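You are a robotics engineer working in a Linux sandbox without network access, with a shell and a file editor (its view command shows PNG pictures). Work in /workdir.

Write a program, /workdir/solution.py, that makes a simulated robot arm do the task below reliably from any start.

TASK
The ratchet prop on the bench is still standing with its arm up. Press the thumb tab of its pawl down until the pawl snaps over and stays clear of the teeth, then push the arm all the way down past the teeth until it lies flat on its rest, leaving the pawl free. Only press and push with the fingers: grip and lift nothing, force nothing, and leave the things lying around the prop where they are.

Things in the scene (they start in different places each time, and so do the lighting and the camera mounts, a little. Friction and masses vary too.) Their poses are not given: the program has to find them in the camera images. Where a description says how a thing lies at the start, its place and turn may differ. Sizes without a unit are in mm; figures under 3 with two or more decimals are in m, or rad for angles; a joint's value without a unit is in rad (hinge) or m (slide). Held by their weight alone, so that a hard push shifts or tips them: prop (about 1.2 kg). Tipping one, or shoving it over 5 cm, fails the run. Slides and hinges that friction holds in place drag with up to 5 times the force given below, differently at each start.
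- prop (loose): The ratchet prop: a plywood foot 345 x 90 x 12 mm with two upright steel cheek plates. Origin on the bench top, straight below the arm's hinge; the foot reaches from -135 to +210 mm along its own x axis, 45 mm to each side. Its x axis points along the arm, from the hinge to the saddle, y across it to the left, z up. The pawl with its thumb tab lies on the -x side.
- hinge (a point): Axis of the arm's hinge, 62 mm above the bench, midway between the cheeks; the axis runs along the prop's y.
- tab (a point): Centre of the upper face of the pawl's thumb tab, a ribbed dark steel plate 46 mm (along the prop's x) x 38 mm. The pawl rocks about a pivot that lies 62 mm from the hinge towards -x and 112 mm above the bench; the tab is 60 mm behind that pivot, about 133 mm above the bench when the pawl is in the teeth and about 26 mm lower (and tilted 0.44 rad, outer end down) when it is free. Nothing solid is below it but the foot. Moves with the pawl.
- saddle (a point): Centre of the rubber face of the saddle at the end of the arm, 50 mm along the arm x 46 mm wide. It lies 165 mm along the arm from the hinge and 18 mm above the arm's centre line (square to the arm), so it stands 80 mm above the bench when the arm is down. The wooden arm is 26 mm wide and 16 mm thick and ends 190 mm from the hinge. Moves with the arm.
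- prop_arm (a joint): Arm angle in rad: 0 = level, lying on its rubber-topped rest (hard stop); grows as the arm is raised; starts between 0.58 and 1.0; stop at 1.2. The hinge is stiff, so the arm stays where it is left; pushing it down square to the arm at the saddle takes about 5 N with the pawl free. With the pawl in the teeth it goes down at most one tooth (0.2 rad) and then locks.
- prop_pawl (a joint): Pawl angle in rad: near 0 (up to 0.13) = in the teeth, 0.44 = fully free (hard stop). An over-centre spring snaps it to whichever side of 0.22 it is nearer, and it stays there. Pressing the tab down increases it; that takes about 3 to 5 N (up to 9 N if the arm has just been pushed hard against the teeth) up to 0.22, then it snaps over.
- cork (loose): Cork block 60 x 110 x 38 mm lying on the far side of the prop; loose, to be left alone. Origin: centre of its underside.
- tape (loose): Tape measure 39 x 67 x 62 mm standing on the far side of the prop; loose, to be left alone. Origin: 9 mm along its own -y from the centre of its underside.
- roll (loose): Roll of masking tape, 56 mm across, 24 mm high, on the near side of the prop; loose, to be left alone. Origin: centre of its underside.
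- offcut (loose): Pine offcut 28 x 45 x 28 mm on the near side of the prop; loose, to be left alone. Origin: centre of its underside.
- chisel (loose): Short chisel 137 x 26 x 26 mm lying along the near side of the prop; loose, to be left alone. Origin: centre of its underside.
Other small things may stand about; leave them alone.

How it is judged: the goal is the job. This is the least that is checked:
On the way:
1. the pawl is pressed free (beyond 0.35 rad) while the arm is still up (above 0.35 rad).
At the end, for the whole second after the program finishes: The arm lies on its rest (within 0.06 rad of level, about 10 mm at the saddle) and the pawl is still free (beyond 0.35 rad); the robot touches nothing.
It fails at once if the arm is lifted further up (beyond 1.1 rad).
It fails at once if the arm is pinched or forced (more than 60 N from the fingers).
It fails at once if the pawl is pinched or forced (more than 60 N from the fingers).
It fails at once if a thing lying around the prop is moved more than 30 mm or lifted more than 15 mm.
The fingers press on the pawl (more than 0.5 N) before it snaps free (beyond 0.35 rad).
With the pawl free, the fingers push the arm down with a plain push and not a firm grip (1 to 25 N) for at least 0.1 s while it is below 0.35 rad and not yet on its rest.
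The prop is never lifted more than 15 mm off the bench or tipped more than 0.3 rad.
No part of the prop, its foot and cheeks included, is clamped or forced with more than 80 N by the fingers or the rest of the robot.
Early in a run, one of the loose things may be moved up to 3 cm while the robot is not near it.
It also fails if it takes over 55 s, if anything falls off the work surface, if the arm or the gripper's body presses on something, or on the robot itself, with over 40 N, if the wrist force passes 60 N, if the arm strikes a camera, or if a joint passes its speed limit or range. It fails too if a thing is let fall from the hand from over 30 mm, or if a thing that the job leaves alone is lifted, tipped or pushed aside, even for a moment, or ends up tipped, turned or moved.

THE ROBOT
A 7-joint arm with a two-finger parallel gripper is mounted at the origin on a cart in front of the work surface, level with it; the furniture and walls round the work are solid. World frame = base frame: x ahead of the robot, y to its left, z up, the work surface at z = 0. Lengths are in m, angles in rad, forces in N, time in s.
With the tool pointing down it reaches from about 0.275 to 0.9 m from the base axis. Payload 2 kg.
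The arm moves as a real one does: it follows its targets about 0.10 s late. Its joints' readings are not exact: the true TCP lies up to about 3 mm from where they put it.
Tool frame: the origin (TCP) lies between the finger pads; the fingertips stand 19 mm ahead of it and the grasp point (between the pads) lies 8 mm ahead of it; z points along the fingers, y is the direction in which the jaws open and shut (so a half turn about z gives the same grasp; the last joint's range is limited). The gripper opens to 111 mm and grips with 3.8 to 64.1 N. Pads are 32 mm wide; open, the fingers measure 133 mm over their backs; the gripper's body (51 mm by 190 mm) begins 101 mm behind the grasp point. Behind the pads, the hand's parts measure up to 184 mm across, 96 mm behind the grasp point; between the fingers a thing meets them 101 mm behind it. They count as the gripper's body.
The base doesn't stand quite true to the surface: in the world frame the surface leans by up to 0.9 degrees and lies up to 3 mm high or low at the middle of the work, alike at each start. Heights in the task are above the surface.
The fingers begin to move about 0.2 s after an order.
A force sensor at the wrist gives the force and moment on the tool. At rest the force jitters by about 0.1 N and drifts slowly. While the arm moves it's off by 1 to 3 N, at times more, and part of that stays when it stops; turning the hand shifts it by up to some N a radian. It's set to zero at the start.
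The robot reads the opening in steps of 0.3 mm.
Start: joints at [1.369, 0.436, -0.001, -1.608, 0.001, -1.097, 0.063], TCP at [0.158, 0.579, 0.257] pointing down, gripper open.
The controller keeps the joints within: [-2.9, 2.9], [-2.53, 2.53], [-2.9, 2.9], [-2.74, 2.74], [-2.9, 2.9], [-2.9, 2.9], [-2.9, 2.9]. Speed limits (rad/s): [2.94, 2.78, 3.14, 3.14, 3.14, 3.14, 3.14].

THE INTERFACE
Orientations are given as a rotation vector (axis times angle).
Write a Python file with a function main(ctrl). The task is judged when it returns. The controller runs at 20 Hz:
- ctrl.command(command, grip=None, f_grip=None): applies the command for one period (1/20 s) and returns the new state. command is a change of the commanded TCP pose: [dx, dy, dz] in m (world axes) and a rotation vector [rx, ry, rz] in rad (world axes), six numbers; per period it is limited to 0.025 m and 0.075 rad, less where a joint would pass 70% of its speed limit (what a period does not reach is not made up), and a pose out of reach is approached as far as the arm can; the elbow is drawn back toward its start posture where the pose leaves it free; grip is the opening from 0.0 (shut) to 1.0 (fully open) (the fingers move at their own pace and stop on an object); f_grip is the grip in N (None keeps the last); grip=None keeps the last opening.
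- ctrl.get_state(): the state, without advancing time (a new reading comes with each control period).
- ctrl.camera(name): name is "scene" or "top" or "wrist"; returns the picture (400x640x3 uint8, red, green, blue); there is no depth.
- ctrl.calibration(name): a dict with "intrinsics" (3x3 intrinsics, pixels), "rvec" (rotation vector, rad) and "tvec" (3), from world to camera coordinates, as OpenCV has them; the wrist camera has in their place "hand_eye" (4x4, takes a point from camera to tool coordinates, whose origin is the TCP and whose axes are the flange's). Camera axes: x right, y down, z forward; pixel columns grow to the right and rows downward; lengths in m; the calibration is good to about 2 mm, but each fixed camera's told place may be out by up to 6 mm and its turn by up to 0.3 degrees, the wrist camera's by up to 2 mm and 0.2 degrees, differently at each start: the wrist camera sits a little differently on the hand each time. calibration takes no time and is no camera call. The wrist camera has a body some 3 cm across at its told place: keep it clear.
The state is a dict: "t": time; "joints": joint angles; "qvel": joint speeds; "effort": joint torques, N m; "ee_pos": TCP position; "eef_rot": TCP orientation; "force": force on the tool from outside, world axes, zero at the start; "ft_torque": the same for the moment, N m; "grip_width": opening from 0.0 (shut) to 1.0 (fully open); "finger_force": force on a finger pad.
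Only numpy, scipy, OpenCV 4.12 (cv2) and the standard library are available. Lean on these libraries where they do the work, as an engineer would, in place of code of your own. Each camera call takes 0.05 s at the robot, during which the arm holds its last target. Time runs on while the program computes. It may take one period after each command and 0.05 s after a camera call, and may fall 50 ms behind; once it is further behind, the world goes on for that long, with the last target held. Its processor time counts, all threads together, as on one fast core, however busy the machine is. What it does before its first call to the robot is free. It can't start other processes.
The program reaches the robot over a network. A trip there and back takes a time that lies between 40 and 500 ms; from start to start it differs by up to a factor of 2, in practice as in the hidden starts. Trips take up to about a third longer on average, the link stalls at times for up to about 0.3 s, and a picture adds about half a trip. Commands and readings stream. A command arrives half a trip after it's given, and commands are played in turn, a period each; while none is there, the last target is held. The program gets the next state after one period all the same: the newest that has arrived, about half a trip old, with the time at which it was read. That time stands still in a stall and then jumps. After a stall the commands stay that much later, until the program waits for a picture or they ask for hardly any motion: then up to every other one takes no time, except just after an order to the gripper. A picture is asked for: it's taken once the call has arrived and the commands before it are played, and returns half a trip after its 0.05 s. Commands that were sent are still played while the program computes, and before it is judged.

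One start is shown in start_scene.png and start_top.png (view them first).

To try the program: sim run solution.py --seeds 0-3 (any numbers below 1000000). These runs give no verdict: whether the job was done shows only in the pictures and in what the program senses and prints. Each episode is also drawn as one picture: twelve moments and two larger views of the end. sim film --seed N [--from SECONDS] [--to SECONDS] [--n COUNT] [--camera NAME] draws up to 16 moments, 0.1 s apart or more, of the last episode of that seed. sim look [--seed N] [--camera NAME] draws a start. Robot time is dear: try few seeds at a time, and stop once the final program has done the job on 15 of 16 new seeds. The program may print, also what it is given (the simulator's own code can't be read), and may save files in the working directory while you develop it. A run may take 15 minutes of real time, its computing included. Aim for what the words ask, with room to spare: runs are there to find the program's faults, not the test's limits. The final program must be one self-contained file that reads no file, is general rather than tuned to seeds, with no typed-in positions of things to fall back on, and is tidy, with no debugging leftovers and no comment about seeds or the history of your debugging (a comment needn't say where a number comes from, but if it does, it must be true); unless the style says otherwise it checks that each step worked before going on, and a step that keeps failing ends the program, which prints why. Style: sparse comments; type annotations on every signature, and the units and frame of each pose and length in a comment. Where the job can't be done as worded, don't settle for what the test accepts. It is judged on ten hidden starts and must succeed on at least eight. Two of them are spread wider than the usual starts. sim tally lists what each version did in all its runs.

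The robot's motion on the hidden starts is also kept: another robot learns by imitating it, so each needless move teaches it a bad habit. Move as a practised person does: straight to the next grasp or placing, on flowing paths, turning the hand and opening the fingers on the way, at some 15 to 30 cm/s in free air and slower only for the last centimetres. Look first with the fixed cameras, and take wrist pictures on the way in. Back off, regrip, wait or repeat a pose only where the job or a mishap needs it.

View /workdir/start_scene.png

View /workdir/start_top.png

```bash
cd /workdir; ls -la; sim --help; nproc; python3 -V
```

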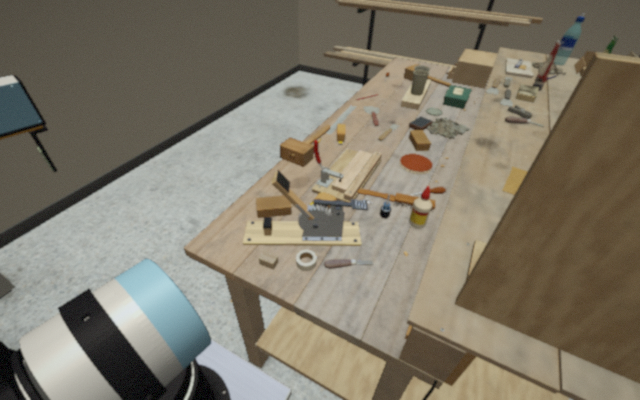

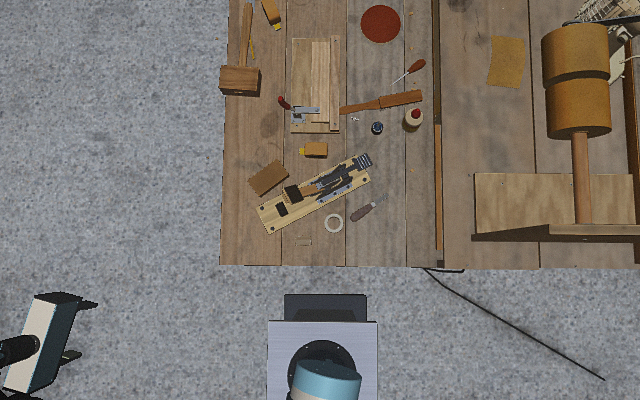

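```text
total 868
drwxr-xr-x  3 agent agent   4096 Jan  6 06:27 .
drwxr-xr-x 23 root  root    4096 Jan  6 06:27 ..
drwxr-xr-x  2 agent agent   4096 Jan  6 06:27 pics
-rw-r--r--  1 agent agent 384541 Jan  1  1970 start_scene.png
-rw-r--r--  1 agent agent 487952 Jan  1  1970 start_top.png
usage: sim [-h] {run,look,film,tally} ...

positional arguments:
  {run,look,film,tally}

options:
  -h, --help            show this help message and exit
4
Python 3.13.15
```

```bash
cd /workdir; sim run --help; sim look --help; sim film --help; ls pics; for s in 0 1 2 3 4 5; do sim look --seed $s; done; ls pics; python3 -c "import cv2,scipy,numpy;print(cv2.__version__,scipy.__version__,numpy.__version__)"; pip list 2>/dev/null
```

```text
usage: sim run [-h] [--seeds SEEDS] [--film] program

positional arguments:
  program

options:
  -h, --help     show this help message and exit
  --seeds SEEDS
  --film
usage: sim look [-h] [--seed SEED] [--camera CAMERA]

options:
  -h, --help       show this help message and exit
  --seed SEED
  --camera CAMERA
usage: sim film [-h] [--seed SEED] [--from START] [--to STOP] [--n N]
                [--camera CAMERA]

options:
  -h, --help       show this help message and exit
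  --seed SEED
  --from START
  --to STOP
  --n N
  --camera CAMERA
picture: /workdir/pics/look_1.png
picture: /workdir/pics/look_2.png
picture: /workdir/pics/look_3.png
picture: /workdir/pics/look_4.png
picture: /workdir/pics/look_5.png
picture: /workdir/pics/look_6.png
look_1.png
look_2.png
look_3.png
look_4.png
look_5.png
look_6.png
4.12.0 1.16.1 2.3.5
```

```bash
cd /workdir; python3 -c "
import cv2
print(cv2.imread('pics/look_1.png').shape)"
```

View /workdir/pics/look_2.png

```text
(400, 640, 3)
```

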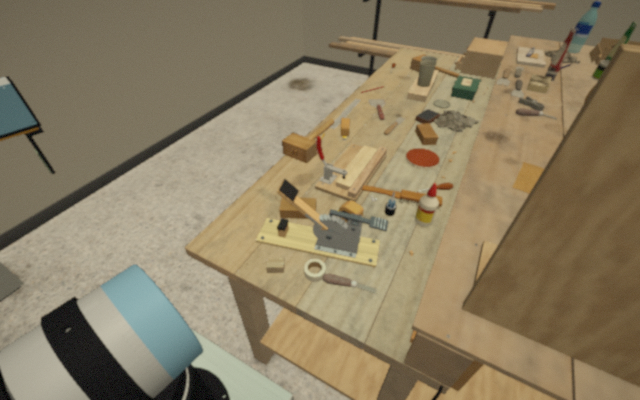

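```bash
cd /workdir; for s in 0 1 2 3 4 5 6 7 8 9 10 11; do sim look --seed $s --camera top; done; sim look --seed 0 --camera wrist; python3 -c "
import cv2,numpy as np
im=[cv2.resize(cv2.imread(f'pics/look_{i}.png')[90:290,200:460],None,fx=2,fy=2,interpolation=cv2.INTER_CUBIC) for i in range(7,19)]
cv2.imwrite('m.png',np.vstack([np.hstack(im[i:i+4]) for i in (0,4,8)]))"
```

View /workdir/m.png

View /workdir/pics/look_19.png

```text
picture: /workdir/pics/look_7.png
picture: /workdir/pics/look_8.png
picture: /workdir/pics/look_9.png
picture: /workdir/pics/look_10.png
picture: /workdir/pics/look_11.png
picture: /workdir/pics/look_12.png
picture: /workdir/pics/look_13.png
picture: /workdir/pics/look_14.png
picture: /workdir/pics/look_15.png
picture: /workdir/pics/look_16.png
picture: /workdir/pics/look_17.png
picture: /workdir/pics/look_18.png
picture: /workdir/pics/look_19.png
```

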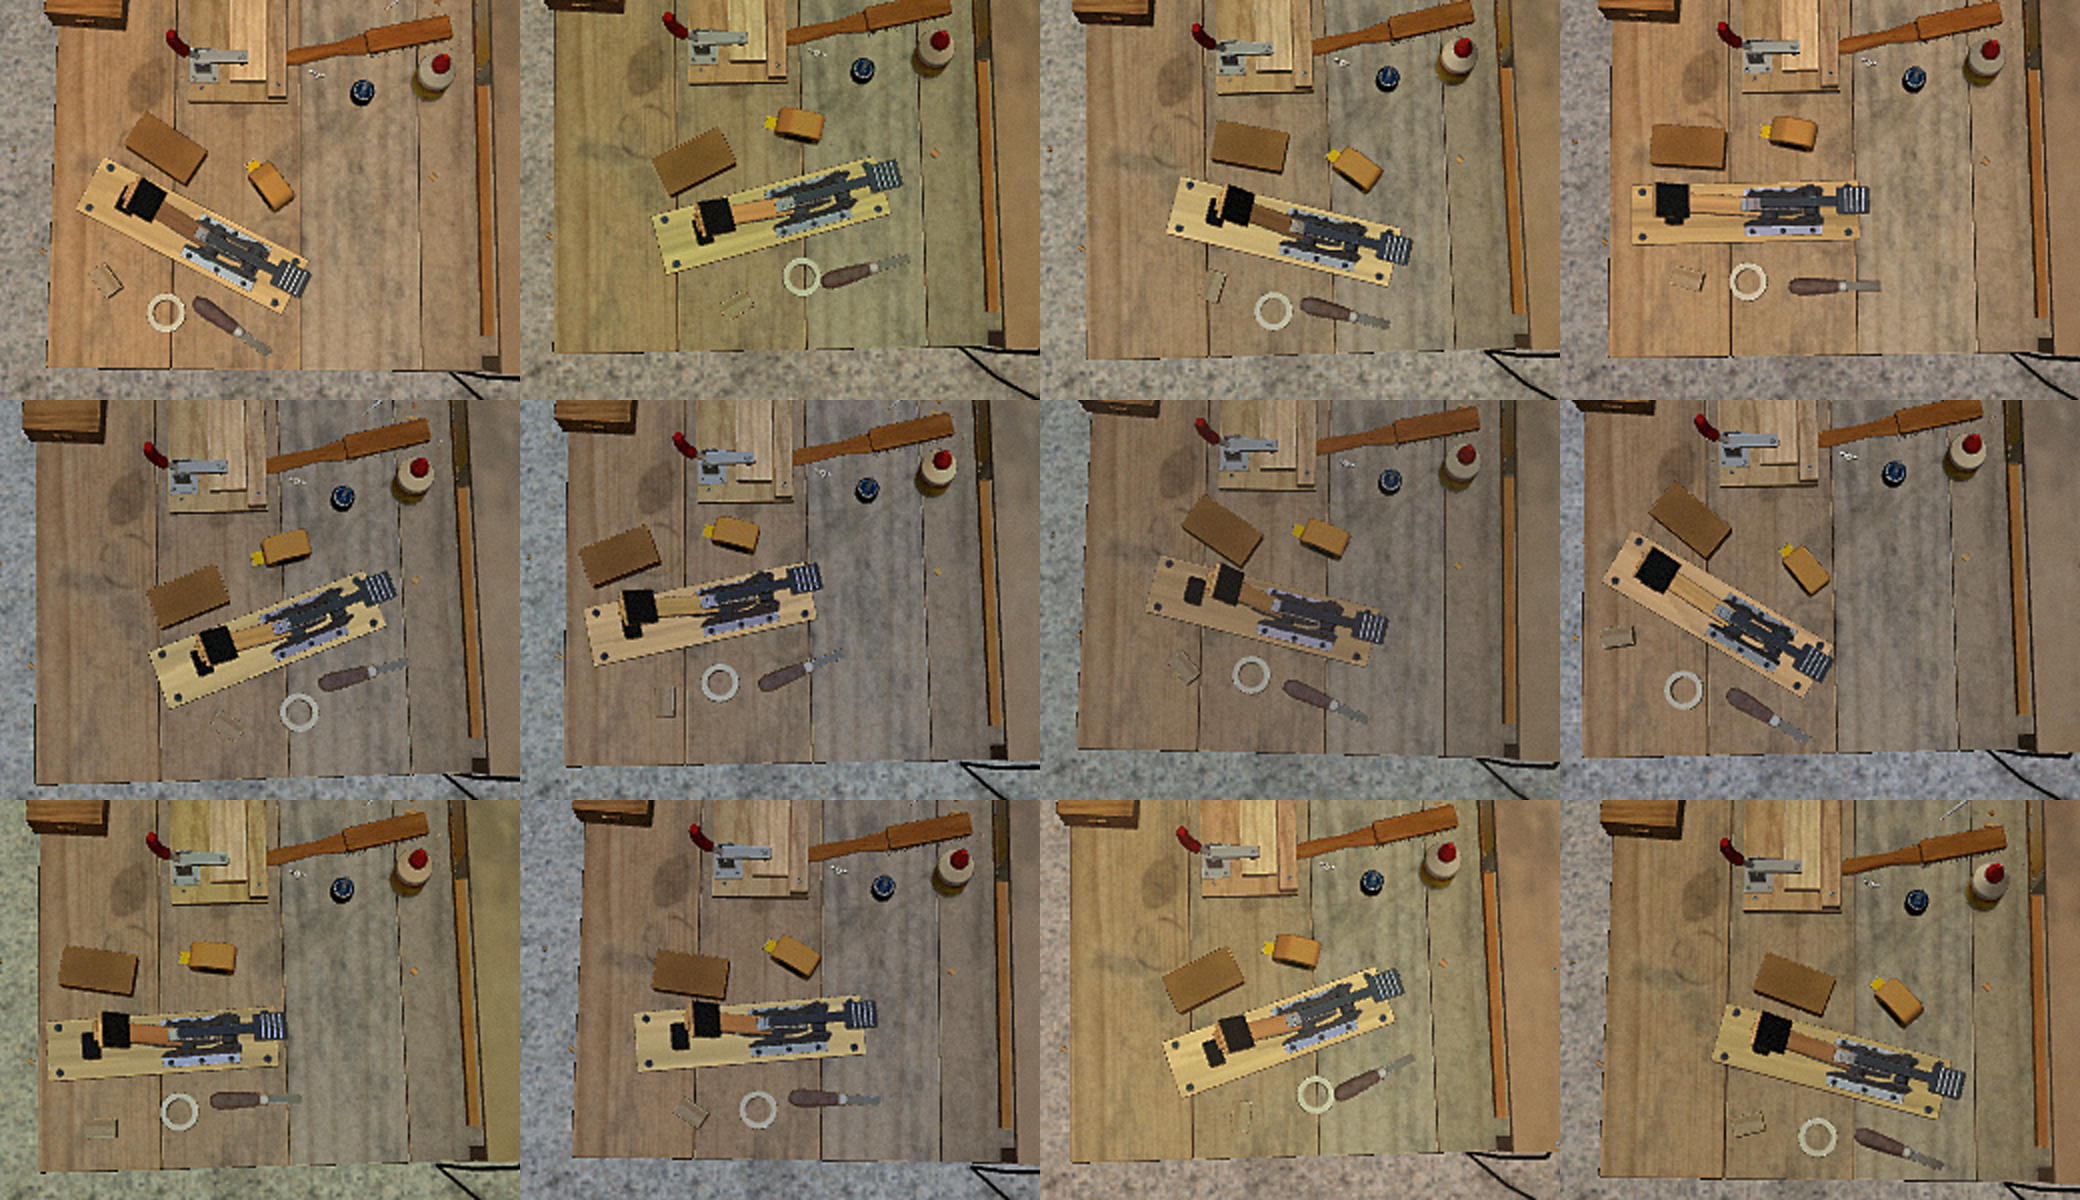

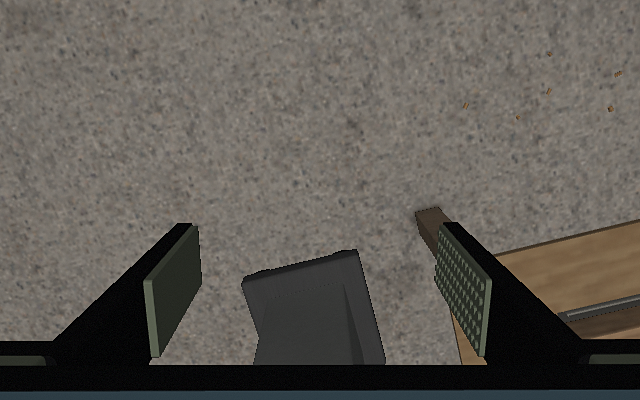

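```bash
cd /workdir; mkdir -p d; cat > probe.py <<'E'
import numpy as np, cv2, pickle, time
def main(ctrl):
    s=ctrl.get_state(); print(s)
    D={'s':s}
    for n in ('top','scene','wrist'):
        D[n]=(ctrl.camera(n),ctrl.calibration(n)); print(n,D[n][1],ctrl.get_state()['t'])
    pickle.dump(D,open(f'd/p_{time.time_ns()}.pkl','wb'))
E
sim run probe.py --seeds 0; ls d
```

```text
seed 0: ran (1.67 s)
  peaks (forces smoothed over 0.04 s; joint_speed as a share of its limit): {'wrist_N': 0.02, 'joint_speed': 0.0}
  printed:
    {'t': 0.0, 'joints': array([ 1.36937769e+00,  4.36969735e-01, -1.09963515e-03, -1.60899563e+00,
            7.19588150e-04, -1.09715659e+00,  6.30328141e-02]), 'qvel': array([-0.00285176, -0.00112797, -0.00235649, -0.00030445,  0.00128876,
            0.00550912,  0.00045029]), 'effort': array([ 1.77142629e-01, -3.95467340e+01, -2.04346757e+00,  1.38674884e+01,
           -7.04545870e-01, -4.49990722e-03,  1.44299254e-02]), 'ee_pos': array([0.15740308, 0.57851043, 0.25676208]), 'eef_rot': array([ 2.49549862e+00,  1.90699051e+00, -1.99199409e-03]), 'force': array([0., 0., 0.]), 'ft_torque': array([-0.00180645, -0.00116848, -0.00271718]), 'finger_force': 0.0, 'grip_width': 1.0001349163518618}
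    top {'intrinsics': array([[483.63877016,   0.        , 323.58370644],
           [  0.        , 483.63877016, 192.41447265],
           [  0.        ,   0.        ,   1.        ]]), 'rvec': array([ 2.15225336, -2.14678706,  0.14612498]), 'tvec': array([0.01221118, 0.55209742, 1.38028574])} 0.0917
    scene {'intrinsics': array([[316.47978698,   0.        , 315.07877446],
           [  0.        , 316.47978698, 196.81805418],
           [  0.        ,   0.        ,   1.        ]]), 'rvec': array([ 2.02888522, -1.22884541,  0.50670528]), 'tvec': array([-0.25362504,  0.40567191,  0.60499878])} 0.2
    wrist {'intrinsics': array([[443.09230881,   0.        , 318.52911528],
           [  0.        , 443.09230881, 193.33601446],
           [  0.        ,   0.        ,   1.        ]]), 'hand_eye': array([[ 3.72965111e-04, -9.68481068e-01, -2.49086896e-01,
             7.88011507e-02],
           [ 9.99999823e-01,  2.45964863e-04,  5.40986836e-04,
             2.78984399e-04],
           [-4.62668884e-04, -2.49087053e-01,  9.68480989e-01,
            -1.78696720e-01],
           [ 0.00000000e+00,  0.00000000e+00,  0.00000000e+00,
             1.00000000e+00]])} 0.35
1 run
p_1799216954965342599.pkl
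```

```bash
cd /workdir; cat > probe.py <<'E'
import numpy as np, cv2, pickle, time
from scipy.spatial.transform import Rotation as R, Slerp
def main(ctrl):
    s=ctrl.get_state()
    P=[s['ee_pos'].copy(),R.from_rotvec(s['eef_rot'])]
    D=[];L=[]
    def snap(ns):
        for n in ns:
            im=ctrl.camera(n); D.append((n,im,ctrl.calibration(n),ctrl.get_state()))
    def go(p,yaw,T,tilt=0,g=None):
        r=R.from_euler('z',yaw,degrees=True)*R.from_euler('x',180,degrees=True)*R.from_euler('y',tilt,degrees=True)
        p0,r0=P; n=int(T*20); rv=(r*r0.inv()).as_rotvec(); a=0
        for i in range(1,n+9):
            u=min(i/n,1); b=u**3*(10-15*u+6*u*u)
            st=ctrl.command(np.r_[(np.array(p)-p0)*(b-a),rv*(b-a)],grip=g); a=b; L.append((p0+(np.array(p)-p0)*b,st))
        P[:]=np.array(p),r
        print(p,st['ee_pos'].round(4),(R.from_rotvec(st['eef_rot'])*r.inv()).as_rotvec().round(4),st['force'].round(2),st['joints'].round(2),st['t'])
    snap(['top','scene'])
    go([.45,.12,.33],0,3); snap(['wrist'])
    go([.45,-.1,.28],0,1.5); snap(['wrist'])
    go([.55,.02,.30],-25,1.5); snap(['wrist'])
    go([.33,.08,.25],-25,2,tilt=35); snap(['wrist'])
    go([.36,-.03,.17],-25,1.5,tilt=55); snap(['wrist'])
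    go([.45,-.1,.30],0,2,g=0); snap(['wrist','scene','top'])
    pickle.dump((D,L),open(f'd/a.pkl','wb'))
E
python3 -c "
import pickle,glob,cv2,numpy as np
D=pickle.load(open(glob.glob('d/p_*')[0],'rb'))
for n in ('top','scene'):
    im,c=D[n];R=cv2.Rodrigues(c['rvec'])[0];C=-R.T@c['tvec'];print(C)
    if n=='top':
      for uv in [(239,193),(254,169),(355,232),(343,246),(220,265),(440,265),(480,235),(415,120),(283,102)]:
        d=R.T@np.linalg.inv(c['intrinsics'])@[*uv,1];print(uv,(C-d*C[2]/d[2]).round(3))
"
```

```text
[0.35789815 0.01111899 1.44289109]
(239, 193) [0.555 0.268 0.   ]
(254, 169) [0.628 0.225 0.   ]
(355, 232) [ 0.439 -0.08   0.   ]
(343, 246) [ 0.397 -0.044  0.   ]
(220, 265) [0.34  0.319 0.   ]
(440, 265) [ 0.342 -0.33   0.   ]
(480, 235) [ 0.431 -0.452  0.   ]
(415, 120) [ 0.783 -0.267  0.   ]
(283, 102) [0.839 0.14  0.   ]
[-0.02069697 -0.31983945  0.70156485]
```

```bash
cd /workdir; python3 - <<'E'
s=open('probe.py').read()
i=s.index("    go([.45,.12"); j=s.index("    pickle.dump")
s=s[:i]+'''    go([.50,.14,.33],0,3); snap(['wrist'])
    go([.47,.0,.27],-29,1.5); snap(['wrist'])
    go([.42,-.03,.22],-29,1.2); snap(['wrist'])
    go([.42,.09,.24],-29,2,tilt=35); snap(['wrist'])
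    go([.47,.06,.30],-29,1.5);
    go([.57,.0,.20],-29,2,tilt=-30); snap(['wrist'])
    go([.43,-.047,.22],-29,2,g=0); snap(['wrist','scene','top'])
'''+s[j:]
open('probe.py','w').write(s)
E
sim run probe.py --seeds 0; python3 -c "
import pickle,cv2,numpy as np
D,L=pickle.load(open('d/a.pkl','rb'))
W=[cv2.resize(d[1][...,::-1],None,fx=1.5,fy=1.5,interpolation=cv2.INTER_CUBIC) for d in D[2:]]
cv2.imwrite('m.png',np.vstack([np.hstack(W[i:i+2]) for i in (0,2)]))
cv2.imwrite('m2.png',np.vstack([np.hstack(W[i:i+2]) for i in (4,6)]))"
```

View /workdir/m.png

View /workdir/m2.png

```text
seed 0: ran (18.57 s)
  peaks (forces smoothed over 0.04 s; joint_speed as a share of its limit): {'wrist_N': 0.67, 'joint_speed': 0.63}
  printed:
    [0.5, 0.14, 0.33] [0.4999 0.1408 0.3309] [ 0.0001 -0.0011  0.0006] [ 0.05 -0.26 -0.18] [ 0.58  0.31 -0.3  -1.65  0.1  -1.2   0.26] 3.6
    [0.47, 0.0, 0.27] [0.4703 0.0009 0.2708] [-0.0005 -0.0016  0.0006] [ 0.22 -0.44  0.09] [ 0.34  0.27 -0.31 -1.85  0.1  -1.03  0.5 ] 5.625
    [0.42, -0.03, 0.22] [ 0.4204 -0.0294  0.2208] [-0.0007 -0.0016  0.0006] [ 0.49 -0.36  0.24] [ 0.24  0.23 -0.25 -2.03  0.07 -0.88  0.45] 7.35
    [0.42, 0.09, 0.24] [0.4199 0.0899 0.2405] [-0.0009 -0.001  -0.0005] [ 0.24 -0.79  0.06] [ 0.93  0.11 -0.26 -2.42 -1.04 -0.63  2.05] 9.8667
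    [0.47, 0.06, 0.3] [0.4703 0.0617 0.301 ] [ 0.0006 -0.0022  0.0016] [ 0.67 -0.72  0.07] [ 0.37  0.22 -0.18 -1.82  0.04 -1.1   0.67] 11.9167
    [0.57, 0.0, 0.2] [0.57   0.0007 0.2009] [-0.0006 -0.0004  0.0008] [ 0.13 -0.38 -0.23] [-0.1   0.72  0.08 -1.35  0.18 -1.55  0.42] 14.325
    [0.43, -0.047, 0.22] [ 0.4303 -0.0469  0.2206] [-0.0012 -0.0011 -0.0006] [ 0.6  -0.47 -0.16] [ 0.07  0.22 -0.1  -2.04  0.03 -0.88  0.46] 16.8417
seed 0 drawn, picture: /workdir/pics/film_2_0.png
1 run
```

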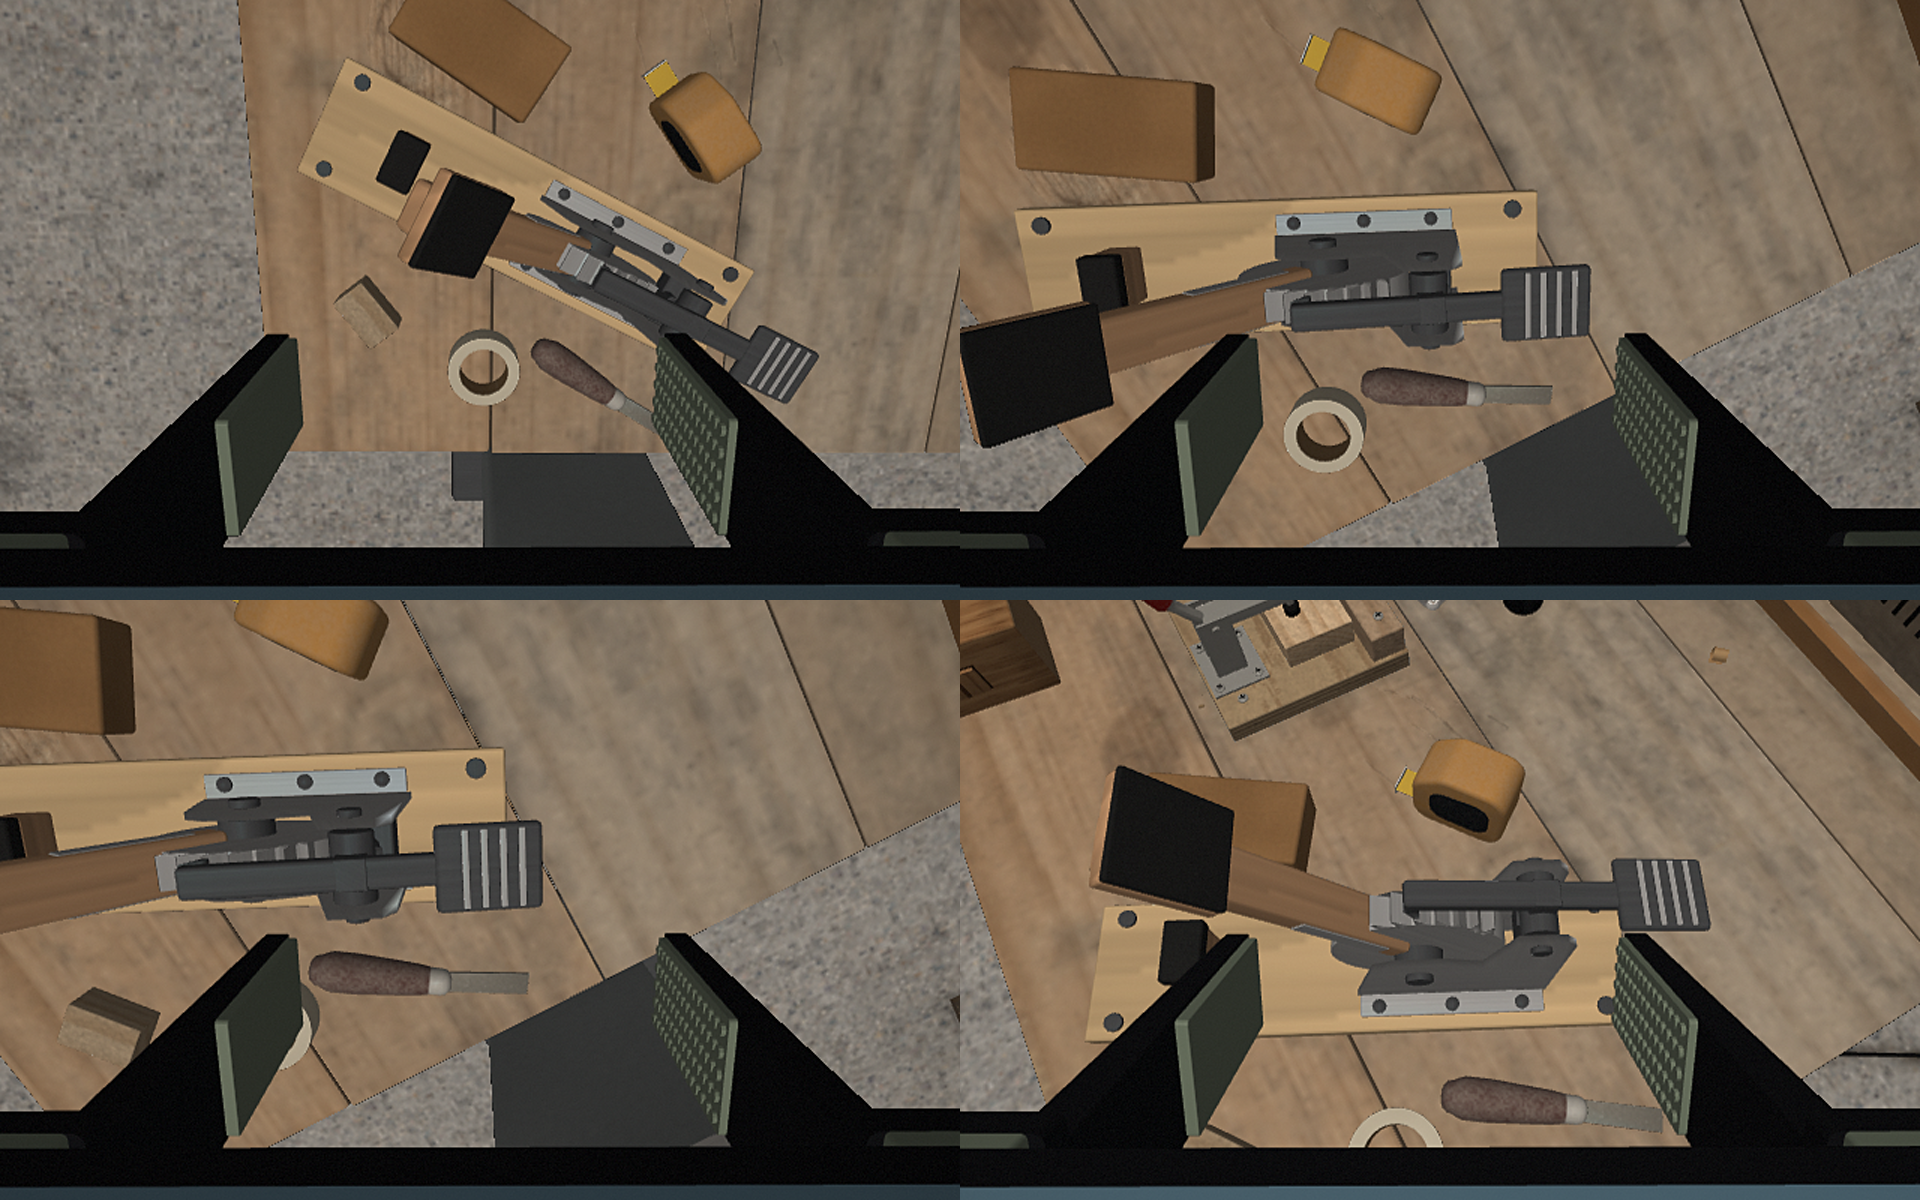

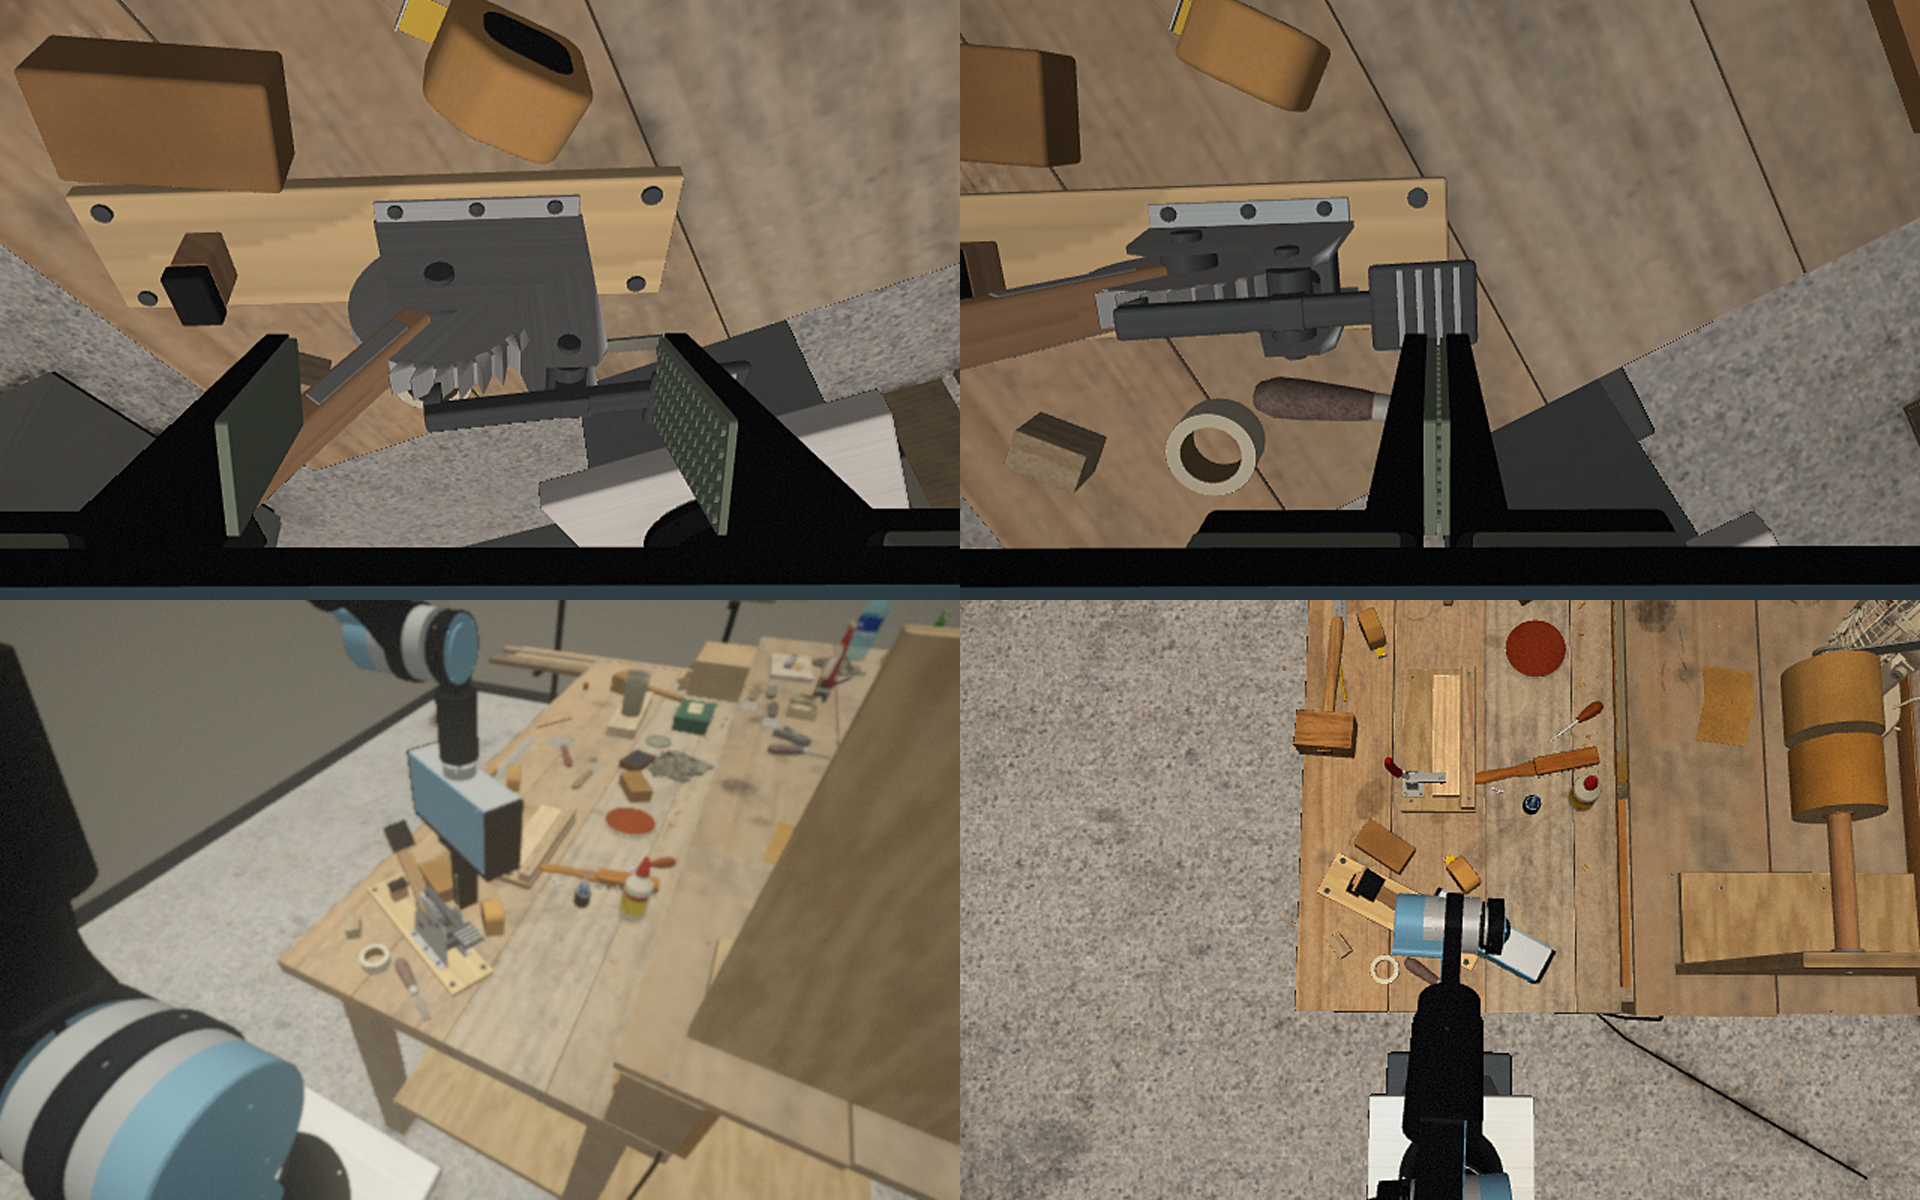

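```bash
cd /workdir; cat > tri.py <<'E'
import pickle,numpy as np,cv2
from scipy.spatial.transform import Rotation as R
D,L=pickle.load(open('d/a.pkl','rb'))
def Pm(d):
    T=np.eye(4);T[:3,:3]=R.from_rotvec(d[3]['eef_rot']).as_matrix();T[:3,3]=d[3]['ee_pos']
    return d[2]['intrinsics']@np.linalg.inv(T@d[2]['hand_eye'])[:3]
P=[Pm(d) for d in D[2:8]]
O={'sFp':{0:(362,82),1:(81,226),3:(167,319),4:(101,213)},'sNp':{0:(323,168),3:(153,422),4:(147,298)},
'sFm':{0:(730,274),1:(552,208),2:(476,168),4:(652,195),5:(457,197)},'sNm':{3:(646,405),4:(636,284)},
'f1':{0:(564,193),1:(333,223),2:(224,184),4:(395,212)},'f2':{0:(618,222),1:(403,220),2:(304,182),4:(476,209)},'f3':{0:(668,248),1:(470,218),2:(382,179),4:(555,207)},
'cFp':{0:(347,59),1:(56,210),4:(67,195)},'cFm':{0:(753,270),1:(576,192),2:(503,148),4:(684,176)},
'fl1':{0:(553,180),1:(315,214),2:(204,175),4:(374,202)},'fl2':{1:(490,209),2:(405,168),4:(580,196)},
'fl3':{1:(315,236),2:(207,199),4:(375,222)},
'r1':{0:(404,129),1:(116,257),3:(204,320),4:(161,267)},'r2':{0:(431,141),1:(160,254),4:(213,265)},'r3':{0:(405,195),4:(227,323)},'r4':{0:(377,180),4:(179,326),3:(198,384)},
'sd1':{0:(456,172),3:(159,165)},'sd2':{0:(515,196),1:(138,302),3:(274,198)},'sd3':{0:(475,278),1:(153,405),3:(267,314)},'sd4':{0:(408,263),1:(23,448),3:(138,279)},
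't1':{0:(761,324),1:(541,269),2:(433,225),3:(651,259)},'t2':{0:(819,350),1:(629,264),2:(541,220),3:(738,259)},'t3':{0:(789,404),1:(630,335),2:(543,306),3:(751,330)},'t4':{0:(731,378),1:(543,341),2:(437,312),3:(660,329)},
'nose':{1:(331,301),2:(178,268),3:(442,283)},'ch':{1:(315,262),2:(184,213)}, 'ch2':{2:(398,308),5:(368,347)}}
X={}
for k,o in O.items():
    A=[]
    for v,uv in o.items():
        u=(np.array(uv)+.5)/1.5-.5;A+=[u[0]*P[v][2]-P[v][0],u[1]*P[v][2]-P[v][1]]
    A=np.array(A);X[k]=np.linalg.lstsq(A[:,:3],-A[:,3],rcond=None)[0]
ex=X['sFp']+X['sNp']-X['sFm']-X['sNm'];ex/=np.linalg.norm(ex);ey=X['sFp']-X['sNp']+X['sFm']-X['sNm'];ey-=ex*(ey@ex);ey/=np.linalg.norm(ey)
M=np.array([ex,ey,np.cross(ex,ey)]);c=(X['sFp']+X['sNp']+X['sFm']+X['sNm'])/4
print(M,c); o=c-M.T@[.0375,0,.013];print(o,np.arctan2(ex[1],ex[0]))
for k in X: print(k,(M@(X[k]-o)*1000).round(1))
# rectified views
out=[]
for v,z in ((1,.013),(4,.013),(2,.133)):
    H=P[v]@np.r_[np.c_[M.T@np.array([[-.00025,0,.22],[0,.00025,-.06],[0,0,z]])+np.c_[np.zeros((3,2)),o]],[[0,0,1]]]
    out.append(cv2.warpPerspective(D[2+v][1][...,::-1],H,(1600,480),flags=cv2.WARP_INVERSE_MAP|cv2.INTER_CUBIC))
cv2.imwrite('m.png',np.vstack(out))
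for p,s in L[20:80:3]: print(s['t'],p.round(3),s['ee_pos'].round(3),s['force'].round(1))
E
python3 tri.py
```

View /workdir/m.png

```text
[[ 0.45298537  0.89148235  0.00796642]
 [ 0.89147936 -0.45286454 -0.01335147]
 [-0.0082949   0.01314992 -0.99987913]] [0.50577946 0.09975714 0.01457383]
[0.48890035 0.0661556  0.02727352] 1.1006690607712148
sFp [192.5  33.9  12.7]
sNp [192.4 -33.9  13.3]
sFm [-117.3   33.9   13.3]
sNm [-117.6  -33.9   12.7]
f1 [26.9 29.9 10.5]
f2 [-19.1  29.6  10.7]
f3 [-63.3  29.4  11. ]
cFp [210.1  43.7  16.9]
cFm [-133.6   43.9   16.4]
fl1 [38.5 35.2 13.1]
fl2 [-76.7  35.5  12.4]
fl3 [39.8 21.7 13.5]
r1 [151.9  19.6 -22.6]
r2 [128.5  18.6 -17.3]
r3 [129.  -20.9 -23.6]
r4 [151.7 -19.4 -26.6]
sd1 [ 106.2   20.6 -190.9]
sd2 [  73.7   22.1 -159.1]
sd3 [  74.3  -25.1 -155.2]
sd4 [ 107.4  -25.  -191.9]
t1 [ -98.7   17.2 -100.1]
t2 [-143.8   17.6  -95.1]
t3 [-144.4  -20.   -96.5]
t4 [ -98.8  -19.9 -102.2]
nose [   5.9    5.5 -106. ]
ch [ 23.2  19.7 -57.6]
ch2 [ -84.7   -8.8 -128.3]
1.2583 [0.238 0.475 0.274] [0.215 0.505 0.27 ] [-0.7  0.5 -0.2]
1.4083 [0.266 0.439 0.28 ] [0.24  0.473 0.275] [-0.3  1.2 -0.6]
1.55 [0.297 0.4   0.287] [0.267 0.439 0.281] [-0.2  1.   0.2]
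1.7083 [0.329 0.359 0.293] [0.3   0.398 0.288] [ 0.7  0.5 -0.3]
1.8583 [0.361 0.318 0.3  ] [0.332 0.357 0.295] [ 1.1 -1.1 -0.3]
2.0083 [0.391 0.279 0.307] [0.363 0.315 0.301] [ 0.9 -0.8  0. ]
2.1583 [0.419 0.243 0.313] [0.393 0.276 0.309] [-0.4 -0.1 -0.4]
2.3083 [0.444 0.212 0.318] [0.421 0.24  0.315] [0.2 0.5 1.1]
2.4583 [0.465 0.185 0.322] [0.446 0.208 0.32 ] [ 0.4 -0.4 -0.5]
2.6083 [0.48  0.165 0.326] [0.466 0.182 0.324] [ 0.5 -0.9 -0.3]
2.7583 [0.491 0.152 0.328] [0.481 0.162 0.327] [ 1.2  0.5 -0.7]
2.9083 [0.497 0.144 0.329] [0.491 0.149 0.329] [ 0.8 -1.2 -0.1]
3.0583 [0.5   0.141 0.33 ] [0.497 0.144 0.33 ] [ 0.6 -0.4  0.2]
3.2083 [0.5  0.14 0.33] [0.5   0.141 0.33 ] [ 0.2 -0.7 -0.4]
3.3583 [0.5  0.14 0.33] [0.5   0.141 0.33 ] [ 0.3 -0.4 -0.1]
3.5083 [0.5  0.14 0.33] [0.5   0.141 0.331] [ 0.3 -0.3 -0.2]
3.7833 [0.5  0.14 0.33] [0.5   0.141 0.331] [ 0.2 -0.5 -0.1]
3.9333 [0.499 0.137 0.329] [0.5   0.14  0.331] [ 0.1 -0.2 -0.4]
4.0833 [0.497 0.128 0.325] [0.499 0.138 0.329] [ 0.5 -0.2  0.2]
4.2333 [0.494 0.111 0.317] [0.497 0.127 0.325] [ 0.5 -0.3  0.4]
```

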